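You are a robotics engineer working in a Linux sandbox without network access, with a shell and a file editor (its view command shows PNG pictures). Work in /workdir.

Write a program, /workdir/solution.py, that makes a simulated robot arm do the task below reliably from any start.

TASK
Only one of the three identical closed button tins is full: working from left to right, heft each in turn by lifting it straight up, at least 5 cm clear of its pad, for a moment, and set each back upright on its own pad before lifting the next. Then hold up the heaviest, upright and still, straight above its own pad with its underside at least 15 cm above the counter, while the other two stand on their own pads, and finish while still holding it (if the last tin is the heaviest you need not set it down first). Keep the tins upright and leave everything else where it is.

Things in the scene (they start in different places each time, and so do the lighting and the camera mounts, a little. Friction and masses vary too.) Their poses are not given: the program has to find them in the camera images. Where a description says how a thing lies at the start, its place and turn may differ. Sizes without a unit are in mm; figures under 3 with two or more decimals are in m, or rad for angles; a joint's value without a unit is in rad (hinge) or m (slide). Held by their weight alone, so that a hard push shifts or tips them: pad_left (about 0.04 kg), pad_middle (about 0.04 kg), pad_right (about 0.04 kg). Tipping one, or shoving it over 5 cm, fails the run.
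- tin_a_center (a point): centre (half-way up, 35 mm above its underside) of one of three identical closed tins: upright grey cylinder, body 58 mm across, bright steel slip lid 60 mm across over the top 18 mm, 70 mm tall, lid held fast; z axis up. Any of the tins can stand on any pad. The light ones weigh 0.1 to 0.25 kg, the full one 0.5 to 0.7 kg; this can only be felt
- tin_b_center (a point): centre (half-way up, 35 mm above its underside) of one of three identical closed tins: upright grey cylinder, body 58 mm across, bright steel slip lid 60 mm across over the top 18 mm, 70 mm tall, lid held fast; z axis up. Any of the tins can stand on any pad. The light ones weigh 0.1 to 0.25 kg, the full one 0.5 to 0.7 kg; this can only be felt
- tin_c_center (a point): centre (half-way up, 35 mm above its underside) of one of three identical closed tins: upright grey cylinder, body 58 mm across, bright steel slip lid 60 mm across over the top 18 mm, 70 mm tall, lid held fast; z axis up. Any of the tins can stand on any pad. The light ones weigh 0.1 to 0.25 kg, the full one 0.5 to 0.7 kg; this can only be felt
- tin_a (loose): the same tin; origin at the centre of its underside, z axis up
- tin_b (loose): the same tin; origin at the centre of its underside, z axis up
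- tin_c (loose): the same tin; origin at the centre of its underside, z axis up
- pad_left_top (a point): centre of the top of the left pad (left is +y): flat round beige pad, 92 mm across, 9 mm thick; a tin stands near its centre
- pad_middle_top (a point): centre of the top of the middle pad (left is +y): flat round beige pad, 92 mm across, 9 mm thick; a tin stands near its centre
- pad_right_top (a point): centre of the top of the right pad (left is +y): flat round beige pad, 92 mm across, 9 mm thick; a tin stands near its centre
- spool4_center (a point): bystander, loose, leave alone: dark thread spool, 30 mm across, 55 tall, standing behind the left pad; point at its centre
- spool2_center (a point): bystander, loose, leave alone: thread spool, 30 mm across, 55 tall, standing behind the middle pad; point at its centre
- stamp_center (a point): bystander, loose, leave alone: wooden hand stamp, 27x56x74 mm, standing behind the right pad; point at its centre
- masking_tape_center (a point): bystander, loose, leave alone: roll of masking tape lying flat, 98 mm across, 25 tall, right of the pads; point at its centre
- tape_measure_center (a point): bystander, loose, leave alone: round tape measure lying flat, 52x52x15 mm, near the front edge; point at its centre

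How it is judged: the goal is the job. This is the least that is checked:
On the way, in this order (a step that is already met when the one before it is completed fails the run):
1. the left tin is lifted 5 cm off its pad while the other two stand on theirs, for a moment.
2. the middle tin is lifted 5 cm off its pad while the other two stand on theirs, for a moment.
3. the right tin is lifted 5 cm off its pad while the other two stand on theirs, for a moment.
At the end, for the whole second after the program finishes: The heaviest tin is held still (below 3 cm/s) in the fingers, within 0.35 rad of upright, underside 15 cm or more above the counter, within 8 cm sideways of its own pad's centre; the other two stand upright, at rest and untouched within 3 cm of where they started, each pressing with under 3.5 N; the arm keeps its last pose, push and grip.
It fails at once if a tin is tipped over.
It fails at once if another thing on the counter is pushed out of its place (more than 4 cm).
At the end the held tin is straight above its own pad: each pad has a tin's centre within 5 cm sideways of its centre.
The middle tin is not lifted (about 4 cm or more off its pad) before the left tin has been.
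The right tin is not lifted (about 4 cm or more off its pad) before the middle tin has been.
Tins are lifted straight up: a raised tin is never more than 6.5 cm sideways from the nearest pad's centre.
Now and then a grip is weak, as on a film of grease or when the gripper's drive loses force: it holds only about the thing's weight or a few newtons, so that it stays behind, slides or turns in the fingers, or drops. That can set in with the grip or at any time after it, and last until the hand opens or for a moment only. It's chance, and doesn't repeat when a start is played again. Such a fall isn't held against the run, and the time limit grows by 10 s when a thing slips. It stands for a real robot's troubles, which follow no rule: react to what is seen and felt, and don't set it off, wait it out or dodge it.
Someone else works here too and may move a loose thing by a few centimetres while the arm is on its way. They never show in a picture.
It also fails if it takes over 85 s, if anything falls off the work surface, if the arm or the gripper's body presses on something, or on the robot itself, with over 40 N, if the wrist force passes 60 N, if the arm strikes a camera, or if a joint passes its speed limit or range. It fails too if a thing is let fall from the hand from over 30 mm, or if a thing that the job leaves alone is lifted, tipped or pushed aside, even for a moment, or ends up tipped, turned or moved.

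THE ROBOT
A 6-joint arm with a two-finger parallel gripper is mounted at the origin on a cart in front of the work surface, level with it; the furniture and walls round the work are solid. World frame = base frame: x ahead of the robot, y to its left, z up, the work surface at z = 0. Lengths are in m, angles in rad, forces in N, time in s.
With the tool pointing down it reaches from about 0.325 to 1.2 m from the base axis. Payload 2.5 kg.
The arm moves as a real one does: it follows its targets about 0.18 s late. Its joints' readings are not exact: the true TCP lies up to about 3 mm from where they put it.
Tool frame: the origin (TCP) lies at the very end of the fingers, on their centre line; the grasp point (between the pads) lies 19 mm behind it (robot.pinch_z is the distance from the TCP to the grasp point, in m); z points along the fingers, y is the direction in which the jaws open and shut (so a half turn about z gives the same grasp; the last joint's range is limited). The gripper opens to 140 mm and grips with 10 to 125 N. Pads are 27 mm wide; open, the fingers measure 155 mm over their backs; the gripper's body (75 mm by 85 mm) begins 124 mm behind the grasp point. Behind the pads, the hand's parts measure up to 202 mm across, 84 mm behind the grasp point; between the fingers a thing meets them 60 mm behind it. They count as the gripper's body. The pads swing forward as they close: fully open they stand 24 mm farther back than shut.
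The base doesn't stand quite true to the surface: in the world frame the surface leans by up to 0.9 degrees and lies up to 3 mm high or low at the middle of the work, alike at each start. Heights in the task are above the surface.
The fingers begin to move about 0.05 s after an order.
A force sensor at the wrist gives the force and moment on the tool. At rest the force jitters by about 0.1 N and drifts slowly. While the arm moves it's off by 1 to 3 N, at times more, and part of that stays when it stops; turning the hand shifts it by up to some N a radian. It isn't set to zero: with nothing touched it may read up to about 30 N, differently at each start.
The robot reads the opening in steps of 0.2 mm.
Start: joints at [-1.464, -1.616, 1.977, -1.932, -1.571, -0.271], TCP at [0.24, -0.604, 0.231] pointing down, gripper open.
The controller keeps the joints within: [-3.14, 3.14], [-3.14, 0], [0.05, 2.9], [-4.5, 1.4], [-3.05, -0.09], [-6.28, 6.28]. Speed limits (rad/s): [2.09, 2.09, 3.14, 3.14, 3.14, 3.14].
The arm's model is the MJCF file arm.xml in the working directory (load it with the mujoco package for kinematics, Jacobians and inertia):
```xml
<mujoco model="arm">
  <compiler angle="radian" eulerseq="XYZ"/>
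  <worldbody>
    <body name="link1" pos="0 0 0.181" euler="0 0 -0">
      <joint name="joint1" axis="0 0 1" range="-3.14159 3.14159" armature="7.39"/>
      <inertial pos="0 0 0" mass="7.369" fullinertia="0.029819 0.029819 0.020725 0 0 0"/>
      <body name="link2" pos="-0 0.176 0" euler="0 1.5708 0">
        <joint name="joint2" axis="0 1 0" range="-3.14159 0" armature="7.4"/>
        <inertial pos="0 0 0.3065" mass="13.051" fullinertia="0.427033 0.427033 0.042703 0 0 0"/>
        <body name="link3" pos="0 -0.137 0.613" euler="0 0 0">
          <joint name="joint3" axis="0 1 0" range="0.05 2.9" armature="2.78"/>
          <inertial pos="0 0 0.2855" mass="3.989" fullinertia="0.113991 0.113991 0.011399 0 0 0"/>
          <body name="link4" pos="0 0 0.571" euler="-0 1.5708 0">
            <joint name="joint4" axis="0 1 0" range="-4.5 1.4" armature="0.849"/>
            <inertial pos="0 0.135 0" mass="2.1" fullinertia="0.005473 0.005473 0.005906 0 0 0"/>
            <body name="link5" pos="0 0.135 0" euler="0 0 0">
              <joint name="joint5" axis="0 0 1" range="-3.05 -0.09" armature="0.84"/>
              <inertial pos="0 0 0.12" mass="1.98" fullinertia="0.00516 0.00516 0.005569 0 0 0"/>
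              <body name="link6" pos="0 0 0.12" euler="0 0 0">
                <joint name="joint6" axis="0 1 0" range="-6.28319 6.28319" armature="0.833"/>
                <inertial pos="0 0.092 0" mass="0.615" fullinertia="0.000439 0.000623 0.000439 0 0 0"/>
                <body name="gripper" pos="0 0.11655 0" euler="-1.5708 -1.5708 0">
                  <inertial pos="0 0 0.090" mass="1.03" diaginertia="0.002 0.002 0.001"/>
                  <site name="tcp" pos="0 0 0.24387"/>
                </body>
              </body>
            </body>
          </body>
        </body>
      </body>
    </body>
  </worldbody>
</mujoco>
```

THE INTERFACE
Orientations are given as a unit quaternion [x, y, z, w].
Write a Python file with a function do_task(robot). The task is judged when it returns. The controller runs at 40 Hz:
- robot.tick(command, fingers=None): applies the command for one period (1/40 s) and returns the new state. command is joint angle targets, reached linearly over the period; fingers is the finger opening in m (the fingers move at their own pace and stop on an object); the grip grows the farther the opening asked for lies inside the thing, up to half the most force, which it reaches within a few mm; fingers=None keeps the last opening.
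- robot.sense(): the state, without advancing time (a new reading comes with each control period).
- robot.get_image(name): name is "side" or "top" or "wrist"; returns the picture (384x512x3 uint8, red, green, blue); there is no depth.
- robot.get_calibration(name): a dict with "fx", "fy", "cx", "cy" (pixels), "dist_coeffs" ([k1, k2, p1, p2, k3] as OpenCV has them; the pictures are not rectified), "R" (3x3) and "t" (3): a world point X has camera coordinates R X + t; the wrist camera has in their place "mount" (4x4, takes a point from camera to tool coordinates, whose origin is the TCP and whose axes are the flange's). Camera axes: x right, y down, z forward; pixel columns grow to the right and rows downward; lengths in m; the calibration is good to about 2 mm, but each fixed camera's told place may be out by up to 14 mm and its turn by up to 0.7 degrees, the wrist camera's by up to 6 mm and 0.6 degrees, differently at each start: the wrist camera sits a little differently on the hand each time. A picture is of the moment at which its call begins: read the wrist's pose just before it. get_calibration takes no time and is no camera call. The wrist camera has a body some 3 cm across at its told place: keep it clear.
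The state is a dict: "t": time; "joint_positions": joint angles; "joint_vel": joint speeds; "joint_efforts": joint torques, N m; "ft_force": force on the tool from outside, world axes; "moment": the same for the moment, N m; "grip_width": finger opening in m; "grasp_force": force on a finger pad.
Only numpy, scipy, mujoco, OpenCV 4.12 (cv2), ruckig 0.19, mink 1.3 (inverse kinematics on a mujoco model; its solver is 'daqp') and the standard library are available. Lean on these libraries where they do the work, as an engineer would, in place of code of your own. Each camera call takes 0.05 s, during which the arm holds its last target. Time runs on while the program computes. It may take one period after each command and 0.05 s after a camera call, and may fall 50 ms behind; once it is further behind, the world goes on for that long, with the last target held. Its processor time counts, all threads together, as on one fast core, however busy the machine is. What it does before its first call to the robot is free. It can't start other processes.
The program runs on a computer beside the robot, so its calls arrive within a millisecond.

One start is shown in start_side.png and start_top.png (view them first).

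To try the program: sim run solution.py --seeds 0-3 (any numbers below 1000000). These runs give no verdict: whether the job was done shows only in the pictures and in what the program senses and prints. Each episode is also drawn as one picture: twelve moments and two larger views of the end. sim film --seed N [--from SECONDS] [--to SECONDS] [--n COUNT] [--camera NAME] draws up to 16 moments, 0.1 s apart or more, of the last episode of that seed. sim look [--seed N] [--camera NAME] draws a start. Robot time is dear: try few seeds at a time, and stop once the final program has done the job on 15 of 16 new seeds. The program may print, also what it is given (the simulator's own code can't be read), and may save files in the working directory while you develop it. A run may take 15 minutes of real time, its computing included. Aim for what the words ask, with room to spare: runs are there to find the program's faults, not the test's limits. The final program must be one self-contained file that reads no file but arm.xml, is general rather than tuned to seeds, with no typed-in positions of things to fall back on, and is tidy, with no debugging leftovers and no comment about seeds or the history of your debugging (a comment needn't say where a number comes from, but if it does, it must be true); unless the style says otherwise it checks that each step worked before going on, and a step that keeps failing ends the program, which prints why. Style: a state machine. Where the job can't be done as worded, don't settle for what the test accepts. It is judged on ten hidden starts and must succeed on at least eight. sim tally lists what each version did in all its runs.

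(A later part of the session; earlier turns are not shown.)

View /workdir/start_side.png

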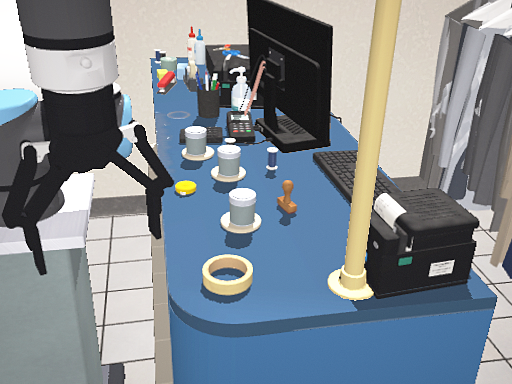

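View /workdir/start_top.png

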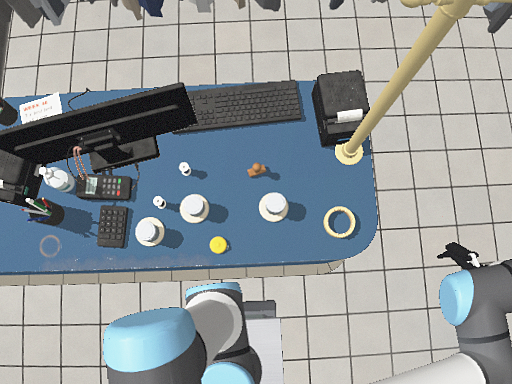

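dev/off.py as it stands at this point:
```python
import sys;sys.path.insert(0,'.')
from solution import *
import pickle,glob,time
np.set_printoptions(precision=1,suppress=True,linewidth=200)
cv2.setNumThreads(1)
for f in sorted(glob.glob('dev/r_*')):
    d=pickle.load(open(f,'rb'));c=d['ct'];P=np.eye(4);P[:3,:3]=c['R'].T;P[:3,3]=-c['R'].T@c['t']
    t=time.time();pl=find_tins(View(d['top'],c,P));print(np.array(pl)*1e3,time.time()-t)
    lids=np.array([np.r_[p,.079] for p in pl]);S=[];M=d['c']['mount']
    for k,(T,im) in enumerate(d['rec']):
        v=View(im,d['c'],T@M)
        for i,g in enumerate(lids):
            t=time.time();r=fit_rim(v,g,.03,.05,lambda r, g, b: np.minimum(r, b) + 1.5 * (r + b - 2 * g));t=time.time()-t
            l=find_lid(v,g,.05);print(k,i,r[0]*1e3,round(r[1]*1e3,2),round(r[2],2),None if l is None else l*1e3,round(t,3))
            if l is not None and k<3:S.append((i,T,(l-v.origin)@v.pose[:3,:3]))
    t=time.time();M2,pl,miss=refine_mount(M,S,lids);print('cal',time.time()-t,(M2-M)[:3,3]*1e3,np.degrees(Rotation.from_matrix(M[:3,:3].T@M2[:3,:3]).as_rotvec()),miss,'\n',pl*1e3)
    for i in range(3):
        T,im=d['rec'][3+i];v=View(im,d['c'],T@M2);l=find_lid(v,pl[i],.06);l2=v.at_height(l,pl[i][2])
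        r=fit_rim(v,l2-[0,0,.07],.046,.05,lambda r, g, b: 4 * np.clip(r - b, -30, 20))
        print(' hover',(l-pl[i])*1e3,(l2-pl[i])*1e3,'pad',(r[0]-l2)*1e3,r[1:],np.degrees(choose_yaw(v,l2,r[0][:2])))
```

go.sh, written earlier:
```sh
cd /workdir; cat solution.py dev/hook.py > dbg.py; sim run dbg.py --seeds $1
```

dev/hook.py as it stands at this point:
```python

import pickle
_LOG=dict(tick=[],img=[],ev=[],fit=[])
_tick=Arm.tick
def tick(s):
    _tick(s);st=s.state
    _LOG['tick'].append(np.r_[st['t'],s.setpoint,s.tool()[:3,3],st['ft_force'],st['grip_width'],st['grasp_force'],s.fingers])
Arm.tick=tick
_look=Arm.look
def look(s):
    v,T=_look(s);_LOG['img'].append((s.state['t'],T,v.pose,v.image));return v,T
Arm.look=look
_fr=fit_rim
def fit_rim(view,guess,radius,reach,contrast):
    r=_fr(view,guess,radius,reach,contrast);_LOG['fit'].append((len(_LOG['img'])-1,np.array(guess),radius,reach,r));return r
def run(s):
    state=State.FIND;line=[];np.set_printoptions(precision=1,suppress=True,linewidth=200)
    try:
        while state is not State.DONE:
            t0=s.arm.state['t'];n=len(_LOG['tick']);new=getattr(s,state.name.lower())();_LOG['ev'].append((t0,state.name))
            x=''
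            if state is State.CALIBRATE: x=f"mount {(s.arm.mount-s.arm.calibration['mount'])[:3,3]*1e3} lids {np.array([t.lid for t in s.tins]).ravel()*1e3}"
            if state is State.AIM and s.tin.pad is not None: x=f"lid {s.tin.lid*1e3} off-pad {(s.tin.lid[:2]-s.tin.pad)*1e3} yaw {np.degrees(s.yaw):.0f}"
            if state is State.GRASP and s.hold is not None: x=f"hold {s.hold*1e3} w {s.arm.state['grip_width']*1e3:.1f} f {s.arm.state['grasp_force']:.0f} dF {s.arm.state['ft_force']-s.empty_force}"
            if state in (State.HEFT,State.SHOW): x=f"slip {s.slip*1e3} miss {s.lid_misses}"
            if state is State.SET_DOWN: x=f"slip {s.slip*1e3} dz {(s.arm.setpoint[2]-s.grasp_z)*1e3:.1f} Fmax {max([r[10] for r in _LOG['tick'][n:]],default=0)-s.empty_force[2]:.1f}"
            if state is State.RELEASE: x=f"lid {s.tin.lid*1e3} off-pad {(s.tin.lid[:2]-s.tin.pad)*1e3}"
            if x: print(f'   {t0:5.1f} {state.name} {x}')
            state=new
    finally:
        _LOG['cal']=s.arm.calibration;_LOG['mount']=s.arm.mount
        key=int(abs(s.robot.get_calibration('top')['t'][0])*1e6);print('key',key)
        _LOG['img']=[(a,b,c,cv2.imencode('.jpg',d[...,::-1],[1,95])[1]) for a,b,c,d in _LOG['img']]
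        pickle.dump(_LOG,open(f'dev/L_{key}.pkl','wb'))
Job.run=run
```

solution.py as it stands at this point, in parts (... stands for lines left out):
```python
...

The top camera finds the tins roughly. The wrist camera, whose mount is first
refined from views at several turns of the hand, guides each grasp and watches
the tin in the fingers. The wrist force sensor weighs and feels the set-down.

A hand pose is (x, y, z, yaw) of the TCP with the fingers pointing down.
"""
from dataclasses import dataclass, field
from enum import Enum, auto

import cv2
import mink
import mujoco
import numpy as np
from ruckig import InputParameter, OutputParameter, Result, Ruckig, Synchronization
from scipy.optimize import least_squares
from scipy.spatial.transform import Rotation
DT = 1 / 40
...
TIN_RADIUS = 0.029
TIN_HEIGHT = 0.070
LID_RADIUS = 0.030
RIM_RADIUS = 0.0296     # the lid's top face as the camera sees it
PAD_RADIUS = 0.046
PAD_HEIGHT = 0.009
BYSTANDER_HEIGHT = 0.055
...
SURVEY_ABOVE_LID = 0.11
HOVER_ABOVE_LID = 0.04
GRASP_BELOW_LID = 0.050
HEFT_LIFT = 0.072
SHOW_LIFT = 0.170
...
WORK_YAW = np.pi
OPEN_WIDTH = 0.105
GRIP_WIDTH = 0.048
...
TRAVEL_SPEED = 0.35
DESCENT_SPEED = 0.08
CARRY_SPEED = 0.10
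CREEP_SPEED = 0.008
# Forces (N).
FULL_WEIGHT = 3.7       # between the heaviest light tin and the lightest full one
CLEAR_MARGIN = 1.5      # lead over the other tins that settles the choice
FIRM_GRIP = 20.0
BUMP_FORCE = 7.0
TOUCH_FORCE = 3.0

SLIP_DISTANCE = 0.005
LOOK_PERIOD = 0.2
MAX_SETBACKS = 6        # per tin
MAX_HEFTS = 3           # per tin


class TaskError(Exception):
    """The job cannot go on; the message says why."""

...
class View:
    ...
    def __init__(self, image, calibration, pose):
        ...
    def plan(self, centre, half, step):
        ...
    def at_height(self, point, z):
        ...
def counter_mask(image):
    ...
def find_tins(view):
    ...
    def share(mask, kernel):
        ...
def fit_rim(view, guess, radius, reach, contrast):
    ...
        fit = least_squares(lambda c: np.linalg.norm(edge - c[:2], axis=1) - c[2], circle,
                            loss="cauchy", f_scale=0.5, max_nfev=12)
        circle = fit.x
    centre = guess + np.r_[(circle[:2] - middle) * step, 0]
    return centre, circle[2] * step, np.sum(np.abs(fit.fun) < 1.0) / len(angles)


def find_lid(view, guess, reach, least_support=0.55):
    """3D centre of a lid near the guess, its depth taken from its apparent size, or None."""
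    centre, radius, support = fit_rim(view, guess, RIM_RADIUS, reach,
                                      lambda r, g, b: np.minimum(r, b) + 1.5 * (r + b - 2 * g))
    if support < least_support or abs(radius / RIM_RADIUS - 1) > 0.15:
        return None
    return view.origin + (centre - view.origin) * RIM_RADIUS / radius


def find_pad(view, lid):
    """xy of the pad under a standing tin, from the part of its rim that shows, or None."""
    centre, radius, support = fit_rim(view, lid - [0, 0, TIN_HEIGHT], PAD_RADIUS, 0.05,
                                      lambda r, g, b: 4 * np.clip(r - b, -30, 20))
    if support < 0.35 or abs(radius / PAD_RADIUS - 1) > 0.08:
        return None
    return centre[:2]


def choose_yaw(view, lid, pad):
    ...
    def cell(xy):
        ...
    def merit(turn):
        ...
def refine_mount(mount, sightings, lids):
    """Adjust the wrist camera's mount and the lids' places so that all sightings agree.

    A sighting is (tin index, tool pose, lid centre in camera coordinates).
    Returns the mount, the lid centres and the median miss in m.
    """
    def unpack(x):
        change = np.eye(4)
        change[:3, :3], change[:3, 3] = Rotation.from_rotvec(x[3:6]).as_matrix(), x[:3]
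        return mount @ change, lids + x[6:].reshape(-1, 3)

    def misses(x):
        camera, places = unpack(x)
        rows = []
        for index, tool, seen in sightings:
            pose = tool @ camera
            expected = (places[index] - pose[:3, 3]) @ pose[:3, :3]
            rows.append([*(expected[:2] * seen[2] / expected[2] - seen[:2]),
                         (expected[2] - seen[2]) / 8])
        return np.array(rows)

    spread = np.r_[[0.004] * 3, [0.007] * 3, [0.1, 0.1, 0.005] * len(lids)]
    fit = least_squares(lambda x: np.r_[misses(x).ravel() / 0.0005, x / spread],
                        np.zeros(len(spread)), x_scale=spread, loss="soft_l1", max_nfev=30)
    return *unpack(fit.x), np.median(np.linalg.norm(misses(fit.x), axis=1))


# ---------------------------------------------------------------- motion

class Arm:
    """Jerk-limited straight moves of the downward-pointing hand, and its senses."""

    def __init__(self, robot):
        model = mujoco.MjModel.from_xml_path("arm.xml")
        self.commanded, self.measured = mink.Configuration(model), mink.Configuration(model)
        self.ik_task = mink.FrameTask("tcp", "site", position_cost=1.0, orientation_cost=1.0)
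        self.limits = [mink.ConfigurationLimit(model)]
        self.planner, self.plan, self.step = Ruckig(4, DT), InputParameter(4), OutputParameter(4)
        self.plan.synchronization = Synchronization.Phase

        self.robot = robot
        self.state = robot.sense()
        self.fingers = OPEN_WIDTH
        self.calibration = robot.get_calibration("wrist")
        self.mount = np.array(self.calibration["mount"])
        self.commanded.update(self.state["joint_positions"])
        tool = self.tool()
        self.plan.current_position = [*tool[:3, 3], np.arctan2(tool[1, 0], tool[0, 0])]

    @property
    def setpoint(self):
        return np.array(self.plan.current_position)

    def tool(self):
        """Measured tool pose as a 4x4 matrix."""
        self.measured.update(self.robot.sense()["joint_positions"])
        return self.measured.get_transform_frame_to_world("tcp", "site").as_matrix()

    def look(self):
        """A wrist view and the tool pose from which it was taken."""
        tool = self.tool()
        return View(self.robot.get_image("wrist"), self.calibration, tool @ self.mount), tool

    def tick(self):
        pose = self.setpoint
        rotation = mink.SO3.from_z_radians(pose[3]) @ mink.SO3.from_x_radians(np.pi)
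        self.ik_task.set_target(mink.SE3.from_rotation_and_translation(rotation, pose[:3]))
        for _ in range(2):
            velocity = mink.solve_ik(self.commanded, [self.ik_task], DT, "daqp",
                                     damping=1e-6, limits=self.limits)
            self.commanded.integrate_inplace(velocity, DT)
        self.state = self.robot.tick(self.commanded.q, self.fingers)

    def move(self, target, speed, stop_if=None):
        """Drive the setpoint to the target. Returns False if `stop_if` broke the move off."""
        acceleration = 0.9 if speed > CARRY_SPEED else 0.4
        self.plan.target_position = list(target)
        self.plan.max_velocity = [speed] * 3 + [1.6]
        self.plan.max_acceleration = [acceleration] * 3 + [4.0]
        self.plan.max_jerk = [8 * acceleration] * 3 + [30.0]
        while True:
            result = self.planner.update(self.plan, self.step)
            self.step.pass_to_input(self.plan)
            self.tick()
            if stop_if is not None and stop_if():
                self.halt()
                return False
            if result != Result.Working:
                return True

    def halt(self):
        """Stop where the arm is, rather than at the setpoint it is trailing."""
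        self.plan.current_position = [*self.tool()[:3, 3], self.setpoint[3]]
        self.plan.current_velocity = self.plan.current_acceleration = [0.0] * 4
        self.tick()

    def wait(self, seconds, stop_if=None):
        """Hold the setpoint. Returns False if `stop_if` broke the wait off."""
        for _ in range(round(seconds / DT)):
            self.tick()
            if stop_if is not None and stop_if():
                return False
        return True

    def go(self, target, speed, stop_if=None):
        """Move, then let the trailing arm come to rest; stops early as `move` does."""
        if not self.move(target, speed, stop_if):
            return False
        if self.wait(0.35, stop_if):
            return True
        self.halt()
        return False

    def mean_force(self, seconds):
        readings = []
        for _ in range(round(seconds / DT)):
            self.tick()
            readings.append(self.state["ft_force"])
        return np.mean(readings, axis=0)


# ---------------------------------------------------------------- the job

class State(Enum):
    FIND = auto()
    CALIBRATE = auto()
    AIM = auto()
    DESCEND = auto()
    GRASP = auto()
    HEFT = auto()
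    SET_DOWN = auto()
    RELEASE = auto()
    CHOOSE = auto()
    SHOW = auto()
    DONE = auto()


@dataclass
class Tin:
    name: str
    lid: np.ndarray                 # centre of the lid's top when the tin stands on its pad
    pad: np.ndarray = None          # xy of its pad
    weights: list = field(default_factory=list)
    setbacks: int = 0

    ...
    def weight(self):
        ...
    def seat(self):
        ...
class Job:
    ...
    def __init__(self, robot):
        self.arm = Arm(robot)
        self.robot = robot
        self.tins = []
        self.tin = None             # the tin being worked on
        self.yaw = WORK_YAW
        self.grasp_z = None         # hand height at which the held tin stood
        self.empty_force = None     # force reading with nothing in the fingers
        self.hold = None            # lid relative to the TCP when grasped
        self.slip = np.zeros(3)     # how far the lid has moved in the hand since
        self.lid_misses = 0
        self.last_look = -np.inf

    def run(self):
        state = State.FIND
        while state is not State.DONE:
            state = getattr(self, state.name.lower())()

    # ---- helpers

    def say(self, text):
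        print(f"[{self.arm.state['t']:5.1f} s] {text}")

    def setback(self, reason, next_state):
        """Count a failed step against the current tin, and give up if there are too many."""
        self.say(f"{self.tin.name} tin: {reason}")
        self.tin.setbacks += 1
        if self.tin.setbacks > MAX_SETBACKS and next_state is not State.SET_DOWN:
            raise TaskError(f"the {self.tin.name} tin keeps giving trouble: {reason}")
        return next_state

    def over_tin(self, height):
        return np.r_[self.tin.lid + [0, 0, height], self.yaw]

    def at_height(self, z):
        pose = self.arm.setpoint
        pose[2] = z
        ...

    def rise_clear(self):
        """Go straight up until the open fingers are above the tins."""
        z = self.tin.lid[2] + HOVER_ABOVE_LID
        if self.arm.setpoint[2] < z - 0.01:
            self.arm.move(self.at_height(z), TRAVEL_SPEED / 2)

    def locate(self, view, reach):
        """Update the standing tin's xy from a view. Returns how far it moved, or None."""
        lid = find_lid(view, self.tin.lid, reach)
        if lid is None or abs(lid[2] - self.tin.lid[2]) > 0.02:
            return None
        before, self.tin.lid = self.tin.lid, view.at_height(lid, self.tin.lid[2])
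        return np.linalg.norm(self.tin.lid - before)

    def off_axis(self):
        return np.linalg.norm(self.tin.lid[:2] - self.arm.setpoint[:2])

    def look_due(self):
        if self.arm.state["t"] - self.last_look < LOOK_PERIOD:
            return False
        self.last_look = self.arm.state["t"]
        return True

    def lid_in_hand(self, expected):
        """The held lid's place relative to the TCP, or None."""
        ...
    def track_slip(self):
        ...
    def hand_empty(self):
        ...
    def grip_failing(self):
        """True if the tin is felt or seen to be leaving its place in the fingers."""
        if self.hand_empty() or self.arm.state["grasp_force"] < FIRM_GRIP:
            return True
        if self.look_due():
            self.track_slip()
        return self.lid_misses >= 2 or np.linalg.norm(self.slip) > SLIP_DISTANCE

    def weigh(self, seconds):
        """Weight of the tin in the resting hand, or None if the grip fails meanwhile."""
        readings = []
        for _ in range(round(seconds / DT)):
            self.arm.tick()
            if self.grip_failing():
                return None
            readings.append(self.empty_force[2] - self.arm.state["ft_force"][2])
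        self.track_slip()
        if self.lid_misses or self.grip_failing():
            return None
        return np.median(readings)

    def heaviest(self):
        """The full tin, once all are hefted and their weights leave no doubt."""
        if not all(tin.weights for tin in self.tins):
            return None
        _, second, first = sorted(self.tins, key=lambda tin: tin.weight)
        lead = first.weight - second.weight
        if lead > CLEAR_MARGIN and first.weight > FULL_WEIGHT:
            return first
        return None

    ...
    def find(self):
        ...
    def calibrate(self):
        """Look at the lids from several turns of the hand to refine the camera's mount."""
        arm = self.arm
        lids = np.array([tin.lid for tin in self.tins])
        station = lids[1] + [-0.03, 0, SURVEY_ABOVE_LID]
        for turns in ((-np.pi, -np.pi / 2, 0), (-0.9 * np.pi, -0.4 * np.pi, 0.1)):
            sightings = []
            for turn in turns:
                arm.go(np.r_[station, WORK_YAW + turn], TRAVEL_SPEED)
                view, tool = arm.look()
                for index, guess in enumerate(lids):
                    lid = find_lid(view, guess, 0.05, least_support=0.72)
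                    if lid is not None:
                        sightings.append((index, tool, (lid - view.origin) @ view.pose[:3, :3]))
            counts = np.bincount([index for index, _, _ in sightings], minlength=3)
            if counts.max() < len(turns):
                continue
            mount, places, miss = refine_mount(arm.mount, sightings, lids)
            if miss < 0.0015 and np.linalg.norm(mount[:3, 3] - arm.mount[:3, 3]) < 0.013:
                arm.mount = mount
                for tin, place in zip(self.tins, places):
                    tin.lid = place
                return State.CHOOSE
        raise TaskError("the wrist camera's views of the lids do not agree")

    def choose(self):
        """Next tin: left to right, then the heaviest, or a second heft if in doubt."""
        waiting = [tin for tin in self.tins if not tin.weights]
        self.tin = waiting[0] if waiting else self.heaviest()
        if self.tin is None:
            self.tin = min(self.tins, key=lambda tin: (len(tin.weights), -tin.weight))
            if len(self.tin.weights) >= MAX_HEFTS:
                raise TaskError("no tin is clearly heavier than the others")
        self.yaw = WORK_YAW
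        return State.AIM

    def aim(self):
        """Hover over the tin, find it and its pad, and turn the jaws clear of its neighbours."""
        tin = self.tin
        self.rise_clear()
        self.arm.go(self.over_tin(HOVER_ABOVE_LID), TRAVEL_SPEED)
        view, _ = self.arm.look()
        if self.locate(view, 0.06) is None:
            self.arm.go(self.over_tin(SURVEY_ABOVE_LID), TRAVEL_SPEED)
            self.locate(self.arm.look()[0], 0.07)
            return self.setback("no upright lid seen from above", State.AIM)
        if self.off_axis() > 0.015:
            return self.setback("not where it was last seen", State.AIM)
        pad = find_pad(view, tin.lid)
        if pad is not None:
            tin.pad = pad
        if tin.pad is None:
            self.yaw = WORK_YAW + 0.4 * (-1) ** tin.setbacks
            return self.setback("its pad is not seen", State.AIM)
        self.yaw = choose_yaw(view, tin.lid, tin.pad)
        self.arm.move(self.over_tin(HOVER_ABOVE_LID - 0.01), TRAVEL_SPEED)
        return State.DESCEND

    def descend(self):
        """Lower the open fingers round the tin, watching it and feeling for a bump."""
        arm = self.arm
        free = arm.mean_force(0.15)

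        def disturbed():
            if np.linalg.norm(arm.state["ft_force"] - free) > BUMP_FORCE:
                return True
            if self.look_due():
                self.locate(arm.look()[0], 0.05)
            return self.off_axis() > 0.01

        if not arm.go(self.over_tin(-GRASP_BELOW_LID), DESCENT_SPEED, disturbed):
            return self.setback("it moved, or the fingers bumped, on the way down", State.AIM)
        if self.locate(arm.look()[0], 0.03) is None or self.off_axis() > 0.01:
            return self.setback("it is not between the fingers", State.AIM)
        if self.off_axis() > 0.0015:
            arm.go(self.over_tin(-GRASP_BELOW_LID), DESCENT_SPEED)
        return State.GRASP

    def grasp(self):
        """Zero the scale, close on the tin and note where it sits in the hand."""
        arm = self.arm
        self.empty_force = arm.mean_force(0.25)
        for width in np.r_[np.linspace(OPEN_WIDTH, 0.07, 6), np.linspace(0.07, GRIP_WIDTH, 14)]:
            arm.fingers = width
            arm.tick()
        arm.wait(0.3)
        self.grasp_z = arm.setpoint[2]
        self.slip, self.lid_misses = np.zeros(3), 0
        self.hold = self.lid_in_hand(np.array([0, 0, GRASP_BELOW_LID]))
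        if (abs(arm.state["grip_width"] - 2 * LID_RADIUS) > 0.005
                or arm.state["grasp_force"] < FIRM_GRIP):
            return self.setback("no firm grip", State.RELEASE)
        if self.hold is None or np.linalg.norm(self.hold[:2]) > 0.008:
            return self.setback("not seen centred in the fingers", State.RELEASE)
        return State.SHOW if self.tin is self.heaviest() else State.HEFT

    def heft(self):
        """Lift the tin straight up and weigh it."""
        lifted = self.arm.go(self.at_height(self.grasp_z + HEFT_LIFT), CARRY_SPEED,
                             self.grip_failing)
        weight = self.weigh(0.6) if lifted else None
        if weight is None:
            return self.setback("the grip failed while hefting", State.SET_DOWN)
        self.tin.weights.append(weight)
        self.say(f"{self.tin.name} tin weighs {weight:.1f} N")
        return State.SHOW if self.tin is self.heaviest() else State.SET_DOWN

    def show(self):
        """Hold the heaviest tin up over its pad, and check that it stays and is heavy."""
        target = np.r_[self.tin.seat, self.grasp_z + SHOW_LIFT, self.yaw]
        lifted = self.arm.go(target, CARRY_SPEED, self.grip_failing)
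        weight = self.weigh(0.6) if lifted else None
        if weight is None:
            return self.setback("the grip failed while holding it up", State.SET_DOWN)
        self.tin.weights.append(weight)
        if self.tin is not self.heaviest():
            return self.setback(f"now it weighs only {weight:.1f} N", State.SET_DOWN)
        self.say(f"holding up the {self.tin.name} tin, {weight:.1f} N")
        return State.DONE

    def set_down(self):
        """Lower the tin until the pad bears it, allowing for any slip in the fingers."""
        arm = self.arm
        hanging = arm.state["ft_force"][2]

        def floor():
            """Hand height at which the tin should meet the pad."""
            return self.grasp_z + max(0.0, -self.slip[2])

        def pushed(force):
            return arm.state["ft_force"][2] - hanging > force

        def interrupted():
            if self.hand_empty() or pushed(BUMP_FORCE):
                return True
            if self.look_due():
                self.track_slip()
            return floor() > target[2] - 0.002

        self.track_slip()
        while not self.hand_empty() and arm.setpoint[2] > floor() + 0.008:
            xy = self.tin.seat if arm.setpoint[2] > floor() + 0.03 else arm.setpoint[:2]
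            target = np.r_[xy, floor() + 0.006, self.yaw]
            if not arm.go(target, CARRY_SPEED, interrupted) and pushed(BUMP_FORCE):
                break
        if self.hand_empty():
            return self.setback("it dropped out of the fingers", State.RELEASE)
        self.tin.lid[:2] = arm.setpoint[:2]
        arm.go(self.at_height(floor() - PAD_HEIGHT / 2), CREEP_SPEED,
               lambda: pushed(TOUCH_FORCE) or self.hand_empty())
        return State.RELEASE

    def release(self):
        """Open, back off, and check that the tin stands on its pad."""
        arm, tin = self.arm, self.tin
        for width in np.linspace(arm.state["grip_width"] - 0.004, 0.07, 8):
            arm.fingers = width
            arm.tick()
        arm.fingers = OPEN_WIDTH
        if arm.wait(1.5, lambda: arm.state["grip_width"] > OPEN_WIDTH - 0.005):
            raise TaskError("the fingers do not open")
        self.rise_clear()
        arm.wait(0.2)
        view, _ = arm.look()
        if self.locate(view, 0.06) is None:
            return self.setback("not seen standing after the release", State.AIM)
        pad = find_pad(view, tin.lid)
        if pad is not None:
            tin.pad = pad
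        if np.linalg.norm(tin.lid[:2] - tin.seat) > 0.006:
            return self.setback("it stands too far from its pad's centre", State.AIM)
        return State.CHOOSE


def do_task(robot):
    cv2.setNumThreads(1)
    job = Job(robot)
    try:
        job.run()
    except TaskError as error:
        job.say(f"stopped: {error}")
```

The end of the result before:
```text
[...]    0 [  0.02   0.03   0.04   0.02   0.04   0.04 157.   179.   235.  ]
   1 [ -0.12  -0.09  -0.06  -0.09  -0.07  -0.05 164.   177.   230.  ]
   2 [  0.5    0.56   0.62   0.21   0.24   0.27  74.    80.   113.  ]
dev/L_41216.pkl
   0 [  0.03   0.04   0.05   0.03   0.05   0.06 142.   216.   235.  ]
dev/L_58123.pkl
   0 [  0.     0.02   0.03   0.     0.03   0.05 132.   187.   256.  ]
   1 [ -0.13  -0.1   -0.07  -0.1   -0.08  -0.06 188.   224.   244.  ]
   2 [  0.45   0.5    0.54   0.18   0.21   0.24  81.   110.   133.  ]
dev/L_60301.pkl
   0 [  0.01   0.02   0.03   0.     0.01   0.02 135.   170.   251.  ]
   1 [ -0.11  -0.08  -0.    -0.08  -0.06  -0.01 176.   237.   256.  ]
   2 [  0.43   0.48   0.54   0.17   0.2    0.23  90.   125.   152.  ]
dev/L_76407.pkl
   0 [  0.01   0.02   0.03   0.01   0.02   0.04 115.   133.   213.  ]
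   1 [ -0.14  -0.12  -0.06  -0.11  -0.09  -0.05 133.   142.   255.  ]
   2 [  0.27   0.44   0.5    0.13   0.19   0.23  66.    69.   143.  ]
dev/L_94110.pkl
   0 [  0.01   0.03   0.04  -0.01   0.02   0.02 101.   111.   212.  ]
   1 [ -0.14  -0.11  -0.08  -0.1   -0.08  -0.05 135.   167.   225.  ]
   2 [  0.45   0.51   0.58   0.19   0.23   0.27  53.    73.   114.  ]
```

```bash
cd /workdir; python - <<'E'
s=open('solution.py').read()
def rep(a,b):
    global s
    assert s.count(a)==1,a
    s=s.replace(a,b)
def between(a,b,new):
    global s
    i=s.index(a);j=s.index(b,i);s=s[:i]+new+s[j:]
rep("from dataclasses","from collections import deque\nfrom dataclasses")
rep("SLIP_DISTANCE = 0.005","SLIP_DISTANCE = 0.003")
rep("MAX_SETBACKS = 6 ","MAX_SETBACKS = 8 ")
between("def find_lid(","    if support < least",'''def lid_contrast(red, green, blue):
    """High on bright, neutral steel; lower on the beige pad, blue counter and dark wall."""
    tint = np.log((blue + 4) / (red + 4))
    return 70 * np.log(np.minimum(red, blue) + 10) - 500 * np.minimum(np.abs(tint - 0.03), 0.12)


def pad_contrast(red, green, blue):
    return 4 * np.clip(red - blue, -30, 20)


def find_lid(view, guess, reach, least_support=0.55):
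    """3D centre of a lid near the guess, its depth taken from its apparent size, or None."""
    centre, radius, support = fit_rim(view, guess, RIM_RADIUS, reach, lid_contrast)
''')
rep("""PAD_RADIUS, 0.05,
                                      lambda r, g, b: 4 * np.clip(r - b, -30, 20))""","""PAD_RADIUS, 0.05,
                                      pad_contrast)""")
rep("the median miss in m","the largest miss in m")
rep("np.median(np.linalg.norm(misses(fit.x), axis=1))","np.linalg.norm(misses(fit.x), axis=1).max()")
between("    def move(self","    def halt",'''    def advance(self, target, speed):
        """One period's progress towards the target. Returns True once the setpoint is there."""
        acceleration = 0.9 if speed > CARRY_SPEED else 0.4
        self.plan.target_position = list(target)
        self.plan.max_velocity = [speed] * 3 + [1.6]
        self.plan.max_acceleration = [acceleration] * 3 + [4.0]
        self.plan.max_jerk = [8 * acceleration] * 3 + [30.0]
        result = self.planner.update(self.plan, self.step)
        self.step.pass_to_input(self.plan)
        self.tick()
        return result != Result.Working

    def move(self, target, speed, stop_if=None):
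        """Drive the setpoint to the target. Returns False if `stop_if` broke the move off."""
        arrived = False
        while not arrived:
            arrived = self.advance(target, speed)
            if stop_if is not None and stop_if():
                self.halt()
                return False
        return True

''')
between("    def mean_force","\n# ---------------------------------------------------------------- the job",'''    def move_fingers(self, width, seconds):
        for self.fingers in np.linspace(self.state["grip_width"], width, round(seconds / DT) + 1)[1:]:
            self.tick()

''')
rep("    setbacks: int = 0\n","    setbacks: list = field(default_factory=list)\n")
rep("        self.empty_force = None     # force reading with nothing in the fingers\n","        self.empty_forces = deque(maxlen=80)    # latest readings with nothing in the fingers\n")
rep("""            state = getattr(self, state.name.lower())()
""","""            if state in (State.AIM, State.DESCEND) and len(self.tin.setbacks) > MAX_SETBACKS:
                raise TaskError(f"the {self.tin.name} tin keeps failing: {self.tin.setbacks[-1]}")
            state = getattr(self, state.name.lower())()
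""")
between("    def setback(","    def over_tin",'''    def setback(self, reason, next_state):
        """Report a failed step and count it against the current tin."""
        self.say(f"{self.tin.name} tin: {reason}")
        self.tin.setbacks.append(reason)
        return next_state

''')
between("    def weigh(","    def heaviest",'''    def lift_and_weigh(self, xy, lift):
        """Raise the tin and hold it still. Returns its weight, or None if the grip fails."""
        arm = self.arm
        readings = deque(maxlen=50)

        def failing():
            readings.append(arm.state["ft_force"][2])
            return self.grip_failing()

        target = np.r_[xy, self.grasp_z + lift, self.yaw]
        if not (arm.go(target, CARRY_SPEED, failing) and arm.wait(0.5, failing)):
            return None
        self.track_slip()
        if self.lid_misses or failing():
            return None
        return np.median(self.empty_forces, axis=0)[2] - np.median(readings)

''')
between("        station = lids[1]","    def choose(self)",'''        station = lids[1] + [0, 0, SURVEY_ABOVE_LID]
        views = []
        for turn in np.radians([-180, -90, 0, -60, -150, -30, -120]):
            arm.go(np.r_[station, WORK_YAW + turn], TRAVEL_SPEED)
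            view, tool = arm.look()
            found = [find_lid(view, guess, 0.05, least_support=0.7) for guess in lids]
            views.append([(index, tool, (lid - view.origin) @ view.pose[:3, :3])
                          for index, lid in enumerate(found) if lid is not None])
            sightings = sum(views, [])
            repeats = len(sightings) - len({index for index, _, _ in sightings})
            if len(views) < 3 or repeats < 2:
                continue
            mount, places, miss = refine_mount(arm.mount, sightings, lids)
            if miss < 0.003 and np.linalg.norm(mount[:3, 3] - arm.mount[:3, 3]) < 0.013:
                arm.mount = mount
                for tin, place in zip(self.tins, places):
                    tin.lid = place
                return State.CHOOSE
            self.say("the views of the lids disagree, so the oldest is replaced")
            del views[0]
        raise TaskError("the wrist camera gives no consistent views of the lids")

''')
rep("(-1) ** tin.setbacks","(-1) ** len(tin.setbacks)")
between("    def descend(self)","def do_task",'''    def descend(self):
        """Lower the open fingers round the tin, watching it and feeling for a bump."""
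        arm = self.arm
        arm.wait(0.1)
        free = arm.state["ft_force"]

        def disturbed():
            if np.linalg.norm(arm.state["ft_force"] - free) > BUMP_FORCE:
                return True
            self.empty_forces.append(arm.state["ft_force"])
            if self.look_due():
                self.locate(arm.look()[0], 0.05)
            return self.off_axis() > 0.01

        for _ in range(3):
            if not arm.go(self.over_tin(-GRASP_BELOW_LID), DESCENT_SPEED, disturbed):
                return self.setback("it moved, or the fingers bumped, on the way down", State.AIM)
            if not self.locate(arm.look()[0], 0.03) or self.off_axis() > 0.01:
                break
            if self.off_axis() < 0.002:
                return State.GRASP
        return self.setback("it is not centred between the fingers", State.AIM)

    def grasp(self):
        """Close gently on the tin and note where it sits in the hand."""
        arm = self.arm
        arm.move_fingers(0.07, 0.2)
        arm.wait(0.05)
        arm.move_fingers(GRIP_WIDTH, 0.35)
        arm.wait(0.2)
        self.grasp_z = arm.setpoint[2]
        self.slip, self.lid_misses = np.zeros(3), 0
        self.hold = self.lid_in_hand(np.array([0, 0, GRASP_BELOW_LID]))
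        if (abs(arm.state["grip_width"] - 2 * TIN_RADIUS) > 0.005
                or arm.state["grasp_force"] < FIRM_GRIP):
            return self.setback("no firm grip", State.RELEASE)
        if self.hold is None or np.linalg.norm(self.hold[:2]) > 0.008:
            return self.setback("not seen centred in the fingers", State.RELEASE)
        return State.SHOW if self.tin is self.heaviest() else State.HEFT

    def heft(self):
        """Lift the tin straight up and weigh it."""
        weight = self.lift_and_weigh(self.arm.setpoint[:2], HEFT_LIFT)
        if weight is None:
            return self.setback("the grip failed while hefting", State.SET_DOWN)
        self.tin.weights.append(weight)
        self.say(f"{self.tin.name} tin weighs {weight:.1f} N")
        return State.SHOW if self.tin is self.heaviest() else State.SET_DOWN

    def show(self):
        """Hold the heaviest tin up over its pad, and check that it stays and is heavy."""
        weight = self.lift_and_weigh(self.tin.seat, SHOW_LIFT)
        if weight is None:
            return self.setback("the grip failed while holding it up", State.SET_DOWN)
        self.tin.weights.append(weight)
        if weight < FULL_WEIGHT or self.tin is not self.heaviest():
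            return self.setback(f"now it weighs only {weight:.1f} N", State.SET_DOWN)
        self.say(f"holding up the {self.tin.name} tin, {weight:.1f} N")
        return State.DONE

    def set_down(self):
        """Lower the tin until the pad bears it, allowing for any slip in the fingers."""
        arm, tin = self.arm, self.tin
        empty = np.median(self.empty_forces, axis=0)[2]

        def floor():
            """Hand height at which the tin should meet the pad."""
            return max(self.grasp_z, tin.lid[2] - (self.hold + self.slip)[2])

        def ended(force):
            return self.hand_empty() or arm.state["ft_force"][2] - empty > force

        start = arm.setpoint
        xy = tin.seat if start[2] > floor() + 0.03 else start[:2]
        arrived = False
        while not arrived and not ended(BUMP_FORCE):
            if self.look_due():
                self.track_slip()
            arrived = arm.advance(np.r_[xy, min(start[2], floor() + 0.005), self.yaw], CARRY_SPEED)
        if arrived and arm.wait(0.2, lambda: ended(BUMP_FORCE)):
            arm.go(self.at_height(min(arm.setpoint[2], floor()) - 0.008), CREEP_SPEED,
                   lambda: ended(TOUCH_FORCE))
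        else:
            arm.halt()
        tin.lid[:2] = arm.setpoint[:2]
        if self.hand_empty():
            return self.setback("it dropped out of the fingers", State.RELEASE)
        return State.RELEASE

    def release(self):
        """Open, then grip afresh if the tin is still wanted, else back off and check it."""
        arm, tin = self.arm, self.tin
        arm.move_fingers(0.068, 0.2)
        arm.fingers = OPEN_WIDTH
        if arm.wait(1.5, lambda: arm.state["grip_width"] > OPEN_WIDTH - 0.005):
            raise TaskError("the fingers do not open")
        if not tin.weights or tin is self.heaviest():
            in_place = self.locate(arm.look()[0], 0.04) and self.off_axis() < 0.008
            return State.DESCEND if in_place else State.AIM
        self.rise_clear()
        arm.wait(0.2)
        view, _ = arm.look()
        if not self.locate(view, 0.06):
            return self.setback("not seen standing after the release", State.AIM)
        self.locate_pad(view)
        if np.linalg.norm(tin.lid[:2] - tin.seat) > 0.006:
            return self.setback("it stands too far from its pad's centre", State.AIM)
        return State.CHOOSE


''')
between("    def locate(self","    def off_axis",'''    def locate(self, view, reach):
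        """Update the standing tin's xy from a view. Returns False if it is not seen."""
        lid = find_lid(view, self.tin.lid, reach)
        if lid is None or abs(lid[2] - self.tin.lid[2]) > 0.02:
            return False
        self.tin.lid = view.at_height(lid, self.tin.lid[2])
        return True

    def locate_pad(self, view):
        pad = find_pad(view, self.tin.lid)
        if pad is not None:
            self.tin.pad = pad

''')
rep("if self.locate(view, 0.06) is None:","if not self.locate(view, 0.06):")
rep("""        pad = find_pad(view, tin.lid)
        if pad is not None:
            tin.pad = pad
        if tin.pad is None""","""        self.locate_pad(view)
        if tin.pad is None""")
rep("""        for self.fingers in np.linspace(self.state["grip_width"], width, round(seconds / DT) + 1)[1:]:
""","""        start, periods = self.state["grip_width"], round(seconds / DT)
        for period in range(1, periods + 1):
            self.fingers = start + (width - start) * period / periods
""")
open('solution.py','w').write(s)
h=open('dev/hook.py').read()
h=h.replace("s.empty_force","np.median(s.empty_forces,axis=0)").replace("cv2.imencode('.jpg',d[...,::-1],[1,95])[1]) for a,b,c,d in _LOG['img']","cv2.imencode('.png',d[...,::-1],[16,1])[1] if len(_LOG['img'])<150 or i%2==0 or i<5 else None) for i,(a,b,c,d) in enumerate(_LOG['img'])")
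h=h.replace("            t0=s.arm","            if state in (State.AIM, State.DESCEND) and len(s.tin.setbacks) > MAX_SETBACKS: raise TaskError('keeps failing')\n            t0=s.arm")
h=h.replace("print('key',key)","print('key',key,'t',s.arm.state['t'],'min support',np.sort([f[4][2] for f in _LOG['fit'] if f[0]>2 and f[2]<.04])[:4]*100,'pad',min([f[4][2] for f in _LOG['fit'] if f[2]>.04],default=0))")
h=h.replace("if x: print","if x and (state in (State.CALIBRATE,State.AIM) or s.tin.setbacks): print")
open('dev/hook.py','w').write(h)
E
sed -i 's/lambda r, g, b: np.minimum(r, b) + 1.5 \* (r + b - 2 \* g)/lid_contrast/; s/g,.03,.05/g,.0296,.05/' dev/off.py; python dev/off.py | grep -v None; rm dev/L_*
```

```text
[[ 479.  222.]
 [ 491.   21.]
 [ 545. -237.]] 0.02822422981262207
0 1 [496.   19.7  79. ] 29.58 1.0 [496.   19.8  78.8] 0.013
0 2 [ 554.9 -237.5   79. ] 29.76 0.96 [ 554.8 -237.2   80.9] 0.009
1 1 [498.9  22.3  79. ] 29.54 0.94 [498.9  22.2  78.2] 0.008
1 2 [ 554.6 -224.2   79. ] 29.2 0.57 [ 555.9 -228.3   74.3] 0.009
2 0 [481.6 238.3  79. ] 29.53 0.98 [481.8 238.9  78.2] 0.008
2 1 [498.1  24.1  79. ] 29.47 0.81 [498.5  24.2  77.5] 0.008
2 2 [ 558.2 -234.7   79. ] 29.88 0.98 [ 556.9 -232.7   82.2] 0.01
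3 0 [481.7 241.1  79. ] 29.47 0.98 [482.1 241.2  77.8] 0.008
3 1 [498.3  25.5  79. ] 29.74 1.0 [497.8  26.5  80.3] 0.008
4 0 [481.1 238.5  79. ] 29.57 0.66 [481.2 238.7  78.8] 0.008
4 1 [497.8  24.5  79. ] 29.53 0.97 [498.   24.5  78.4] 0.008
4 2 [ 557.8 -235.1   79. ] 30.14 0.59 [ 555.2 -230.7   83.8] 0.008
5 2 [ 556.6 -234.1   79. ] 29.62 0.99 [ 556.5 -234.2   79.1] 0.008
cal 0.047797203063964844 [14.5 -6.   1.7] [-2.2  0.7  0.5] 0.0024342744546342826 
 [[ 481.9  238.2   81.2]
 [ 498.    22.5   74.9]
 [ 555.2 -236.4   79.1]]
 hover [-4.6  0.   0.4] [-4.4  0.1  0. ] pad [  7.4  -8.3 -70. ] (np.float64(0.0461698168605773), np.float64(0.7)) 210.0
 hover [-4.8 -0.8  7. ] [-2.3 -0.3  0. ] pad [  9.3   5.7 -70. ] (np.float64(0.046913182986647754), np.float64(0.7555555555555555)) 180.0
 hover [-3.7 -0.7  4.1] [-2.2 -0.5 -0. ] pad [ -1.4   3.5 -70. ] (np.float64(0.04634200930942375), np.float64(0.7888888888888889)) 180.0
[[ 431.  153.]
 [ 491.  -54.]
 [ 578. -231.]] 0.015334606170654297
0 1 [518.9 -55.   79. ] 28.82 0.99 [518.6 -51.3  69.2] 0.01
0 2 [ 604.6 -231.2   79. ] 28.97 0.98 [ 606.2 -232.1   71. ] 0.008
1 0 [444.8 159.8  79. ] 28.54 0.98 [444.2 162.7  66.3] 0.011
1 1 [517.8 -46.2  79. ] 28.69 0.96 [519.6 -50.2  68.1] 0.009
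2 0 [442.8 156.2  79. ] 28.56 1.0 [443.6 162.3  66.5] 0.009
2 1 [515.7 -49.4  79. ] 28.75 0.92 [518.6 -50.6  68.8] 0.008
2 2 [ 602.5 -226.6   79. ] 29.55 0.72 [ 602.8 -226.9   78.5] 0.008
3 0 [440.2 162.3  79. ] 28.35 0.89 [444.2 163.   67.1] 0.009
3 1 [513.7 -42.9  79. ] 29.05 0.74 [516.8 -46.5  73.9] 0.01
4 0 [441.4 152.5  79. ] 28.4 0.76 [442.7 161.6  67.6] 0.01
4 1 [514.1 -50.7  79. ] 28.47 0.99 [518.1 -50.3  68.3] 0.011
4 2 [ 600.8 -225.8   79. ] 30.18 0.58 [ 597.1 -222.7   84.2] 0.011
5 1 [516.1 -58.3  79. ] 28.4 1.0 [516.8 -50.7  67.6] 0.009
5 2 [ 601.3 -232.4   79. ] 28.63 0.96 [ 604.7 -232.1   69.8] 0.009
cal 0.04053330421447754 [ 0.2 -0.7 -7.5] [-0.1  0.   0.3] 0.0009373438621491235 
 [[ 444.7  162.1   74.5]
 [ 518.9  -51.    75.9]
 [ 605.5 -232.3   79.1]]
 hover [-0.3  0.2  0.6] [-0.1  0.2  0. ] pad [  1.8  -4.3 -70. ] (np.float64(0.04629202813719761), np.float64(0.7222222222222222)) 180.0
 hover [-0.6 -0.   0.6] [-0.3 -0.  -0. ] pad [ -5.6  -6.3 -70. ] (np.float64(0.04630452372926173), np.float64(0.7222222222222222)) 180.0
 hover [-0.6 -0.5 -1.2] [-1.  -0.6  0. ] pad [  0.2  -7.1 -70. ] (np.float64(0.046082585739147926), np.float64(0.7111111111111111)) 180.0
[[ 557.  144.]
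 [ 488.  -96.]
 [ 485. -252.]] 0.01559758186340332
0 1 [ 504.4 -101.4   79. ] 28.87 0.98 [503.8 -99.1  69.8] 0.008
0 2 [ 501.1 -258.9   79. ] 29.13 0.94 [ 500.6 -260.    73.1] 0.009
1 0 [565.1 158.4  79. ] 29.11 1.0 [566.8 159.7  73.2] 0.008
1 1 [499.7 -88.7  79. ] 29.03 1.0 [500.5 -92.1  72.2] 0.007
1 2 [ 526.8 -244.5   79. ] 29.24 0.58 [ 527.6 -248.5   74.7] 0.01
2 0 [558.1 154.2  79. ] 29.32 0.7 [559.4 155.7  75.7] 0.012
2 1 [492.7 -92.7  79. ] 29.07 0.97 [494.1 -94.2  72.7] 0.009
2 2 [ 489.2 -250.1   79. ] 29.26 1.0 [ 490.  -253.    74.9] 0.009
3 0 [557.8 158.1  79. ] 28.81 1.0 [560.  158.7  71.6] 0.009
3 1 [492.8 -87.2  79. ] 28.89 0.58 [493.1 -92.7  72.4] 0.008
4 1 [492.1 -95.3  79. ] 28.68 0.96 [494.7 -94.9  70.3] 0.009
4 2 [ 488.7 -251.8   79. ] 28.95 1.0 [ 490.5 -255.1   72.9] 0.009
5 1 [ 492.7 -100.1   79. ] 28.81 0.99 [495.1 -95.7  71.6] 0.009
5 2 [ 489.1 -256.2   79. ] 28.76 0.94 [ 491.6 -256.1   71.1] 0.009
cal 0.03944063186645508 [-2.7 -1.5 -4.1] [-0.3 -0.1 -0. ] 0.029915658691509653 
 [[ 564.3  154.3   78.6]
 [ 498.8  -97.1   76.3]
 [ 495.8 -257.6   76.6]]
 hover [-0.2  2.2 -1.9] [-0.8  2.1  0. ] pad [  1.1  -6.9 -70. ] (np.float64(0.04596024290420454), np.float64(0.7222222222222222)) 180.0
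 hover [ 0.1 -0.  -1.1] [-0.2 -0.1  0. ] pad [  3.   -0.9 -70. ] (np.float64(0.04612042900641153), np.float64(0.7555555555555555)) 180.0
 hover [ 0.1 -0.6 -1. ] [-0.2 -0.7  0. ] pad [  1.9   2.9 -70. ] (np.float64(0.04604732141419622), np.float64(0.7222222222222222)) 200.0
```

```bash
cd /workdir; sed -i 's/least_support=0.7)/least_support=0.75)/; s/if miss < 0.003 and/if miss < 0.002 and/' solution.py; bash dev/go.sh 4,7-12 2>&1 || true
```

```text
seed 4: ran (43.19 s, 1.42 s of it while the program computed)
  peaks (forces smoothed over 0.04 s; joint_speed as a share of its limit): {'wrist_N': 9.4, 'joint_speed': 0.5}
  printed:
         0.0 CALIBRATE mount [-0.3 -0.7 -7.2] lids [ 443.9  161.4   75.   518.8  -50.6   76.5  606.5 -231.7   78.4]
         6.3 AIM lid [444.6 162.7  75. ] off-pad [-2.   4.2] yaw 180
    [ 14.1 s] left tin weighs 1.3 N
        18.0 AIM lid [518.4 -50.6  76.5] off-pad [5.1 6.3] yaw 180
    [ 25.7 s] middle tin weighs 1.6 N
        29.7 AIM lid [ 604.8 -232.5   78.4] off-pad [-0.5  7.1] yaw 180
    [ 37.5 s] right tin weighs 6.6 N
    [ 40.4 s] holding up the right tin, 6.6 N
    key 41216 t 40.425 min support [88.9 88.9 88.9 90. ] pad 0.7111111111111111
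seed 7: ran (56.83 s, 1.01 s of it while the program computed)
  peaks (forces smoothed over 0.04 s; joint_speed as a share of its limit): {'wrist_N': 8.9, 'joint_speed': 0.5}
  printed:
         0.0 CALIBRATE mount [ 0.8  1.4 -3.3] lids [ 401.3  226.7   76.   537.6   85.7   78.1  469.2 -140.4   78.6]
         6.7 AIM lid [401.7 228.1  76. ] off-pad [-5.   0.5] yaw 200
    [ 14.7 s] left tin weighs 1.4 N
        18.6 AIM lid [537.2  85.6  78.1] off-pad [5.  5.1] yaw 180
    [ 24.1 s] middle tin: the grip failed while hefting
        23.5 HEFT slip [-5.6 -1.   4.5] miss 0
        24.1 SET_DOWN slip [-5.9 -0.4 -0.5] dz 5.6 Fmax 5.4
        24.6 RELEASE lid [536.3  85.6  78.1] off-pad [4.1 5.1]
        26.2 GRASP hold [-0.4 -0.1 50.6] w 58.1 f 62 dF [-1.6  0.1  6.5]
    [ 29.6 s] middle tin weighs 6.0 N
        27.1 HEFT slip [-0.1 -0.1  0.4] miss 0
        29.6 SET_DOWN slip [-0.1 -0.   0.2] dz 0.4 Fmax 8.3
        32.0 RELEASE lid [536.4  85.5  78.1] off-pad [4.1 5. ]
        33.5 AIM lid [ 466.8 -141.4   78.6] off-pad [-6.6 -3.5] yaw 180
    [ 41.3 s] right tin weighs 1.9 N
        45.3 AIM lid [536.4  85.6  78.1] off-pad [4.2 5. ] yaw 180
        49.7 GRASP hold [-1.2 -0.1 50.9] w 58.1 f 62 dF [-1.2  0.6  6.8]
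    [ 54.5 s] holding up the middle tin, 5.6 N
        50.5 SHOW slip [ 0.2  0.  -0.3] miss 0
    key 94110 t 54.475 min support [66.7 71.1 81.1 84.4] pad 0.7
seed 8: ran (53.92 s, 1.72 s of it while the program computed)
  peaks (forces smoothed over 0.04 s; joint_speed as a share of its limit): {'wrist_N': 9.06, 'joint_speed': 0.5}
  printed:
         0.0 CALIBRATE mount [ 1.1  1.7 -1.9] lids [ 515.8  155.4   78.4  458.2  -27.1   76.7  493.8 -166.6   79.2]
         6.4 AIM lid [514.8 157.5  78.4] off-pad [-5.  -5.2] yaw 180
    [ 14.1 s] left tin weighs 2.2 N
        18.2 AIM lid [458.1 -27.1  76.7] off-pad [-4.2  2.2] yaw 160
    [ 26.2 s] middle tin weighs 5.5 N
        30.2 AIM lid [ 493.8 -167.7   79.2] off-pad [ 2.3 -6.7] yaw 180
    [ 37.8 s] right tin weighs 1.7 N
        42.0 AIM lid [457.1 -27.3  76.7] off-pad [-5.3  1.9] yaw 180
    [ 50.9 s] holding up the middle tin, 5.6 N
    key 38214 t 50.85 min support [83.3 83.3 83.3 84.4] pad 0.7
seed 9: ran (54.72 s, 1.69 s of it while the program computed)
  peaks (forces smoothed over 0.04 s; joint_speed as a share of its limit): {'wrist_N': 8.24, 'joint_speed': 0.5}
  printed:
         0.0 CALIBRATE mount [ 0.2 -2.2 -2.2] lids [ 604.2   98.5   78.2  573.5  -70.3   78.   527.2 -208.8   77.7]
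         6.3 AIM lid [604.3  98.8  78.2] off-pad [-7.8  5. ] yaw 160
    [ 14.3 s] left tin weighs 5.6 N
        18.1 AIM lid [573.6 -70.2  78. ] off-pad [-3.7  2.8] yaw 150
    [ 26.2 s] middle tin weighs 1.9 N
        30.1 AIM lid [ 527.3 -208.9   77.7] off-pad [-2.6  5. ] yaw 160
    [ 38.0 s] right tin weighs 1.3 N
        41.9 AIM lid [604.   99.   78.2] off-pad [-8.2  5.2] yaw 160
    [ 51.7 s] holding up the left tin, 5.3 N
    key 97980 t 51.675 min support [86.7 86.7 88.9 90. ] pad 0.7222222222222222
seed 10: ran (53.87 s, 1.49 s of it while the program computed)
  peaks (forces smoothed over 0.04 s; joint_speed as a share of its limit): {'wrist_N': 10.38, 'joint_speed': 0.5}
  printed:
         0.0 CALIBRATE mount [ 2.6  2.9 -6.5] lids [385.5 227.5  75.  474.3  26.8  77.2 537.1 -97.9  78.9]
         6.6 AIM lid [385.4 228.7  75. ] off-pad [-1.   3.7] yaw 180
    [ 14.3 s] left tin weighs 5.6 N
        18.3 AIM lid [474.1  26.8  77.2] off-pad [-7.3 -1.4] yaw 180
    [ 26.0 s] middle tin weighs 1.8 N
        30.0 AIM lid [536.7 -98.6  78.9] off-pad [-6.7  3.5] yaw 180
    [ 37.5 s] right tin weighs 1.3 N
        41.6 AIM lid [385.1 228.9  75. ] off-pad [-1.3  4. ] yaw 180
    [ 51.0 s] holding up the left tin, 5.9 N
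    key 27523 t 51.025 min support [70.  73.3 74.4 76.7] pad 0.7111111111111111
seed 11: ran (44.54 s, 1.49 s of it while the program computed)
  peaks (forces smoothed over 0.04 s; joint_speed as a share of its limit): {'wrist_N': 9.42, 'joint_speed': 0.5}
  printed:
         0.0 CALIBRATE mount [ 3.4 -0.9 -2.9] lids [ 634.9  122.8   78.4  547.7  -35.6   77.1  509.2 -287.1   78.1]
         6.4 AIM lid [635.2 124.7  78.4] off-pad [-2.7 -3.5] yaw 160
    [ 14.4 s] left tin weighs 1.4 N
        18.6 AIM lid [547.7 -35.6  77.1] off-pad [ 0.4 -1.6] yaw 180
    [ 26.2 s] middle tin weighs 1.6 N
        30.4 AIM lid [ 508.8 -290.1   78.1] off-pad [ 2.6 -6.8] yaw 200
    [ 38.7 s] right tin weighs 5.3 N
    [ 41.7 s] holding up the right tin, 5.2 N
    key 83722 t 41.7 min support [71.1 78.9 81.1 88.9] pad 0.7111111111111111
seed 12: ran (43.16 s, 1.46 s of it while the program computed)
  peaks (forces smoothed over 0.04 s; joint_speed as a share of its limit): {'wrist_N': 8.29, 'joint_speed': 0.51}
  printed:
         0.0 CALIBRATE mount [-1.8  0.8  0. ] lids [ 583.3  149.3   79.1  495.1  -30.3   77.9  580.  -179.7   80.1]
         6.4 AIM lid [582.7 150.8  79.1] off-pad [-7.7 -1.9] yaw 180
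    [ 14.0 s] left tin weighs 1.7 N
        18.1 AIM lid [494.8 -30.   77.9] off-pad [-0.4  6.3] yaw 180
    [ 25.8 s] middle tin weighs 1.7 N
        29.7 AIM lid [ 580.1 -180.2   80.1] off-pad [-0.2  7. ] yaw 180
    [ 37.4 s] right tin weighs 5.8 N
    [ 40.4 s] holding up the right tin, 5.6 N
    key 82209 t 40.35 min support [88.9 88.9 90.  91.1] pad 0.7222222222222222
seed 4 drawn, picture: /workdir/pics/film_19_4.png
seed 7 drawn, picture: /workdir/pics/film_19_7.png
seed 8 drawn, picture: /workdir/pics/film_19_8.png
seed 9 drawn, picture: /workdir/pics/film_19_9.png
seed 10 drawn, picture: /workdir/pics/film_19_10.png
seed 11 drawn, picture: /workdir/pics/film_19_11.png
seed 12 drawn, picture: /workdir/pics/film_19_12.png
7 run
```

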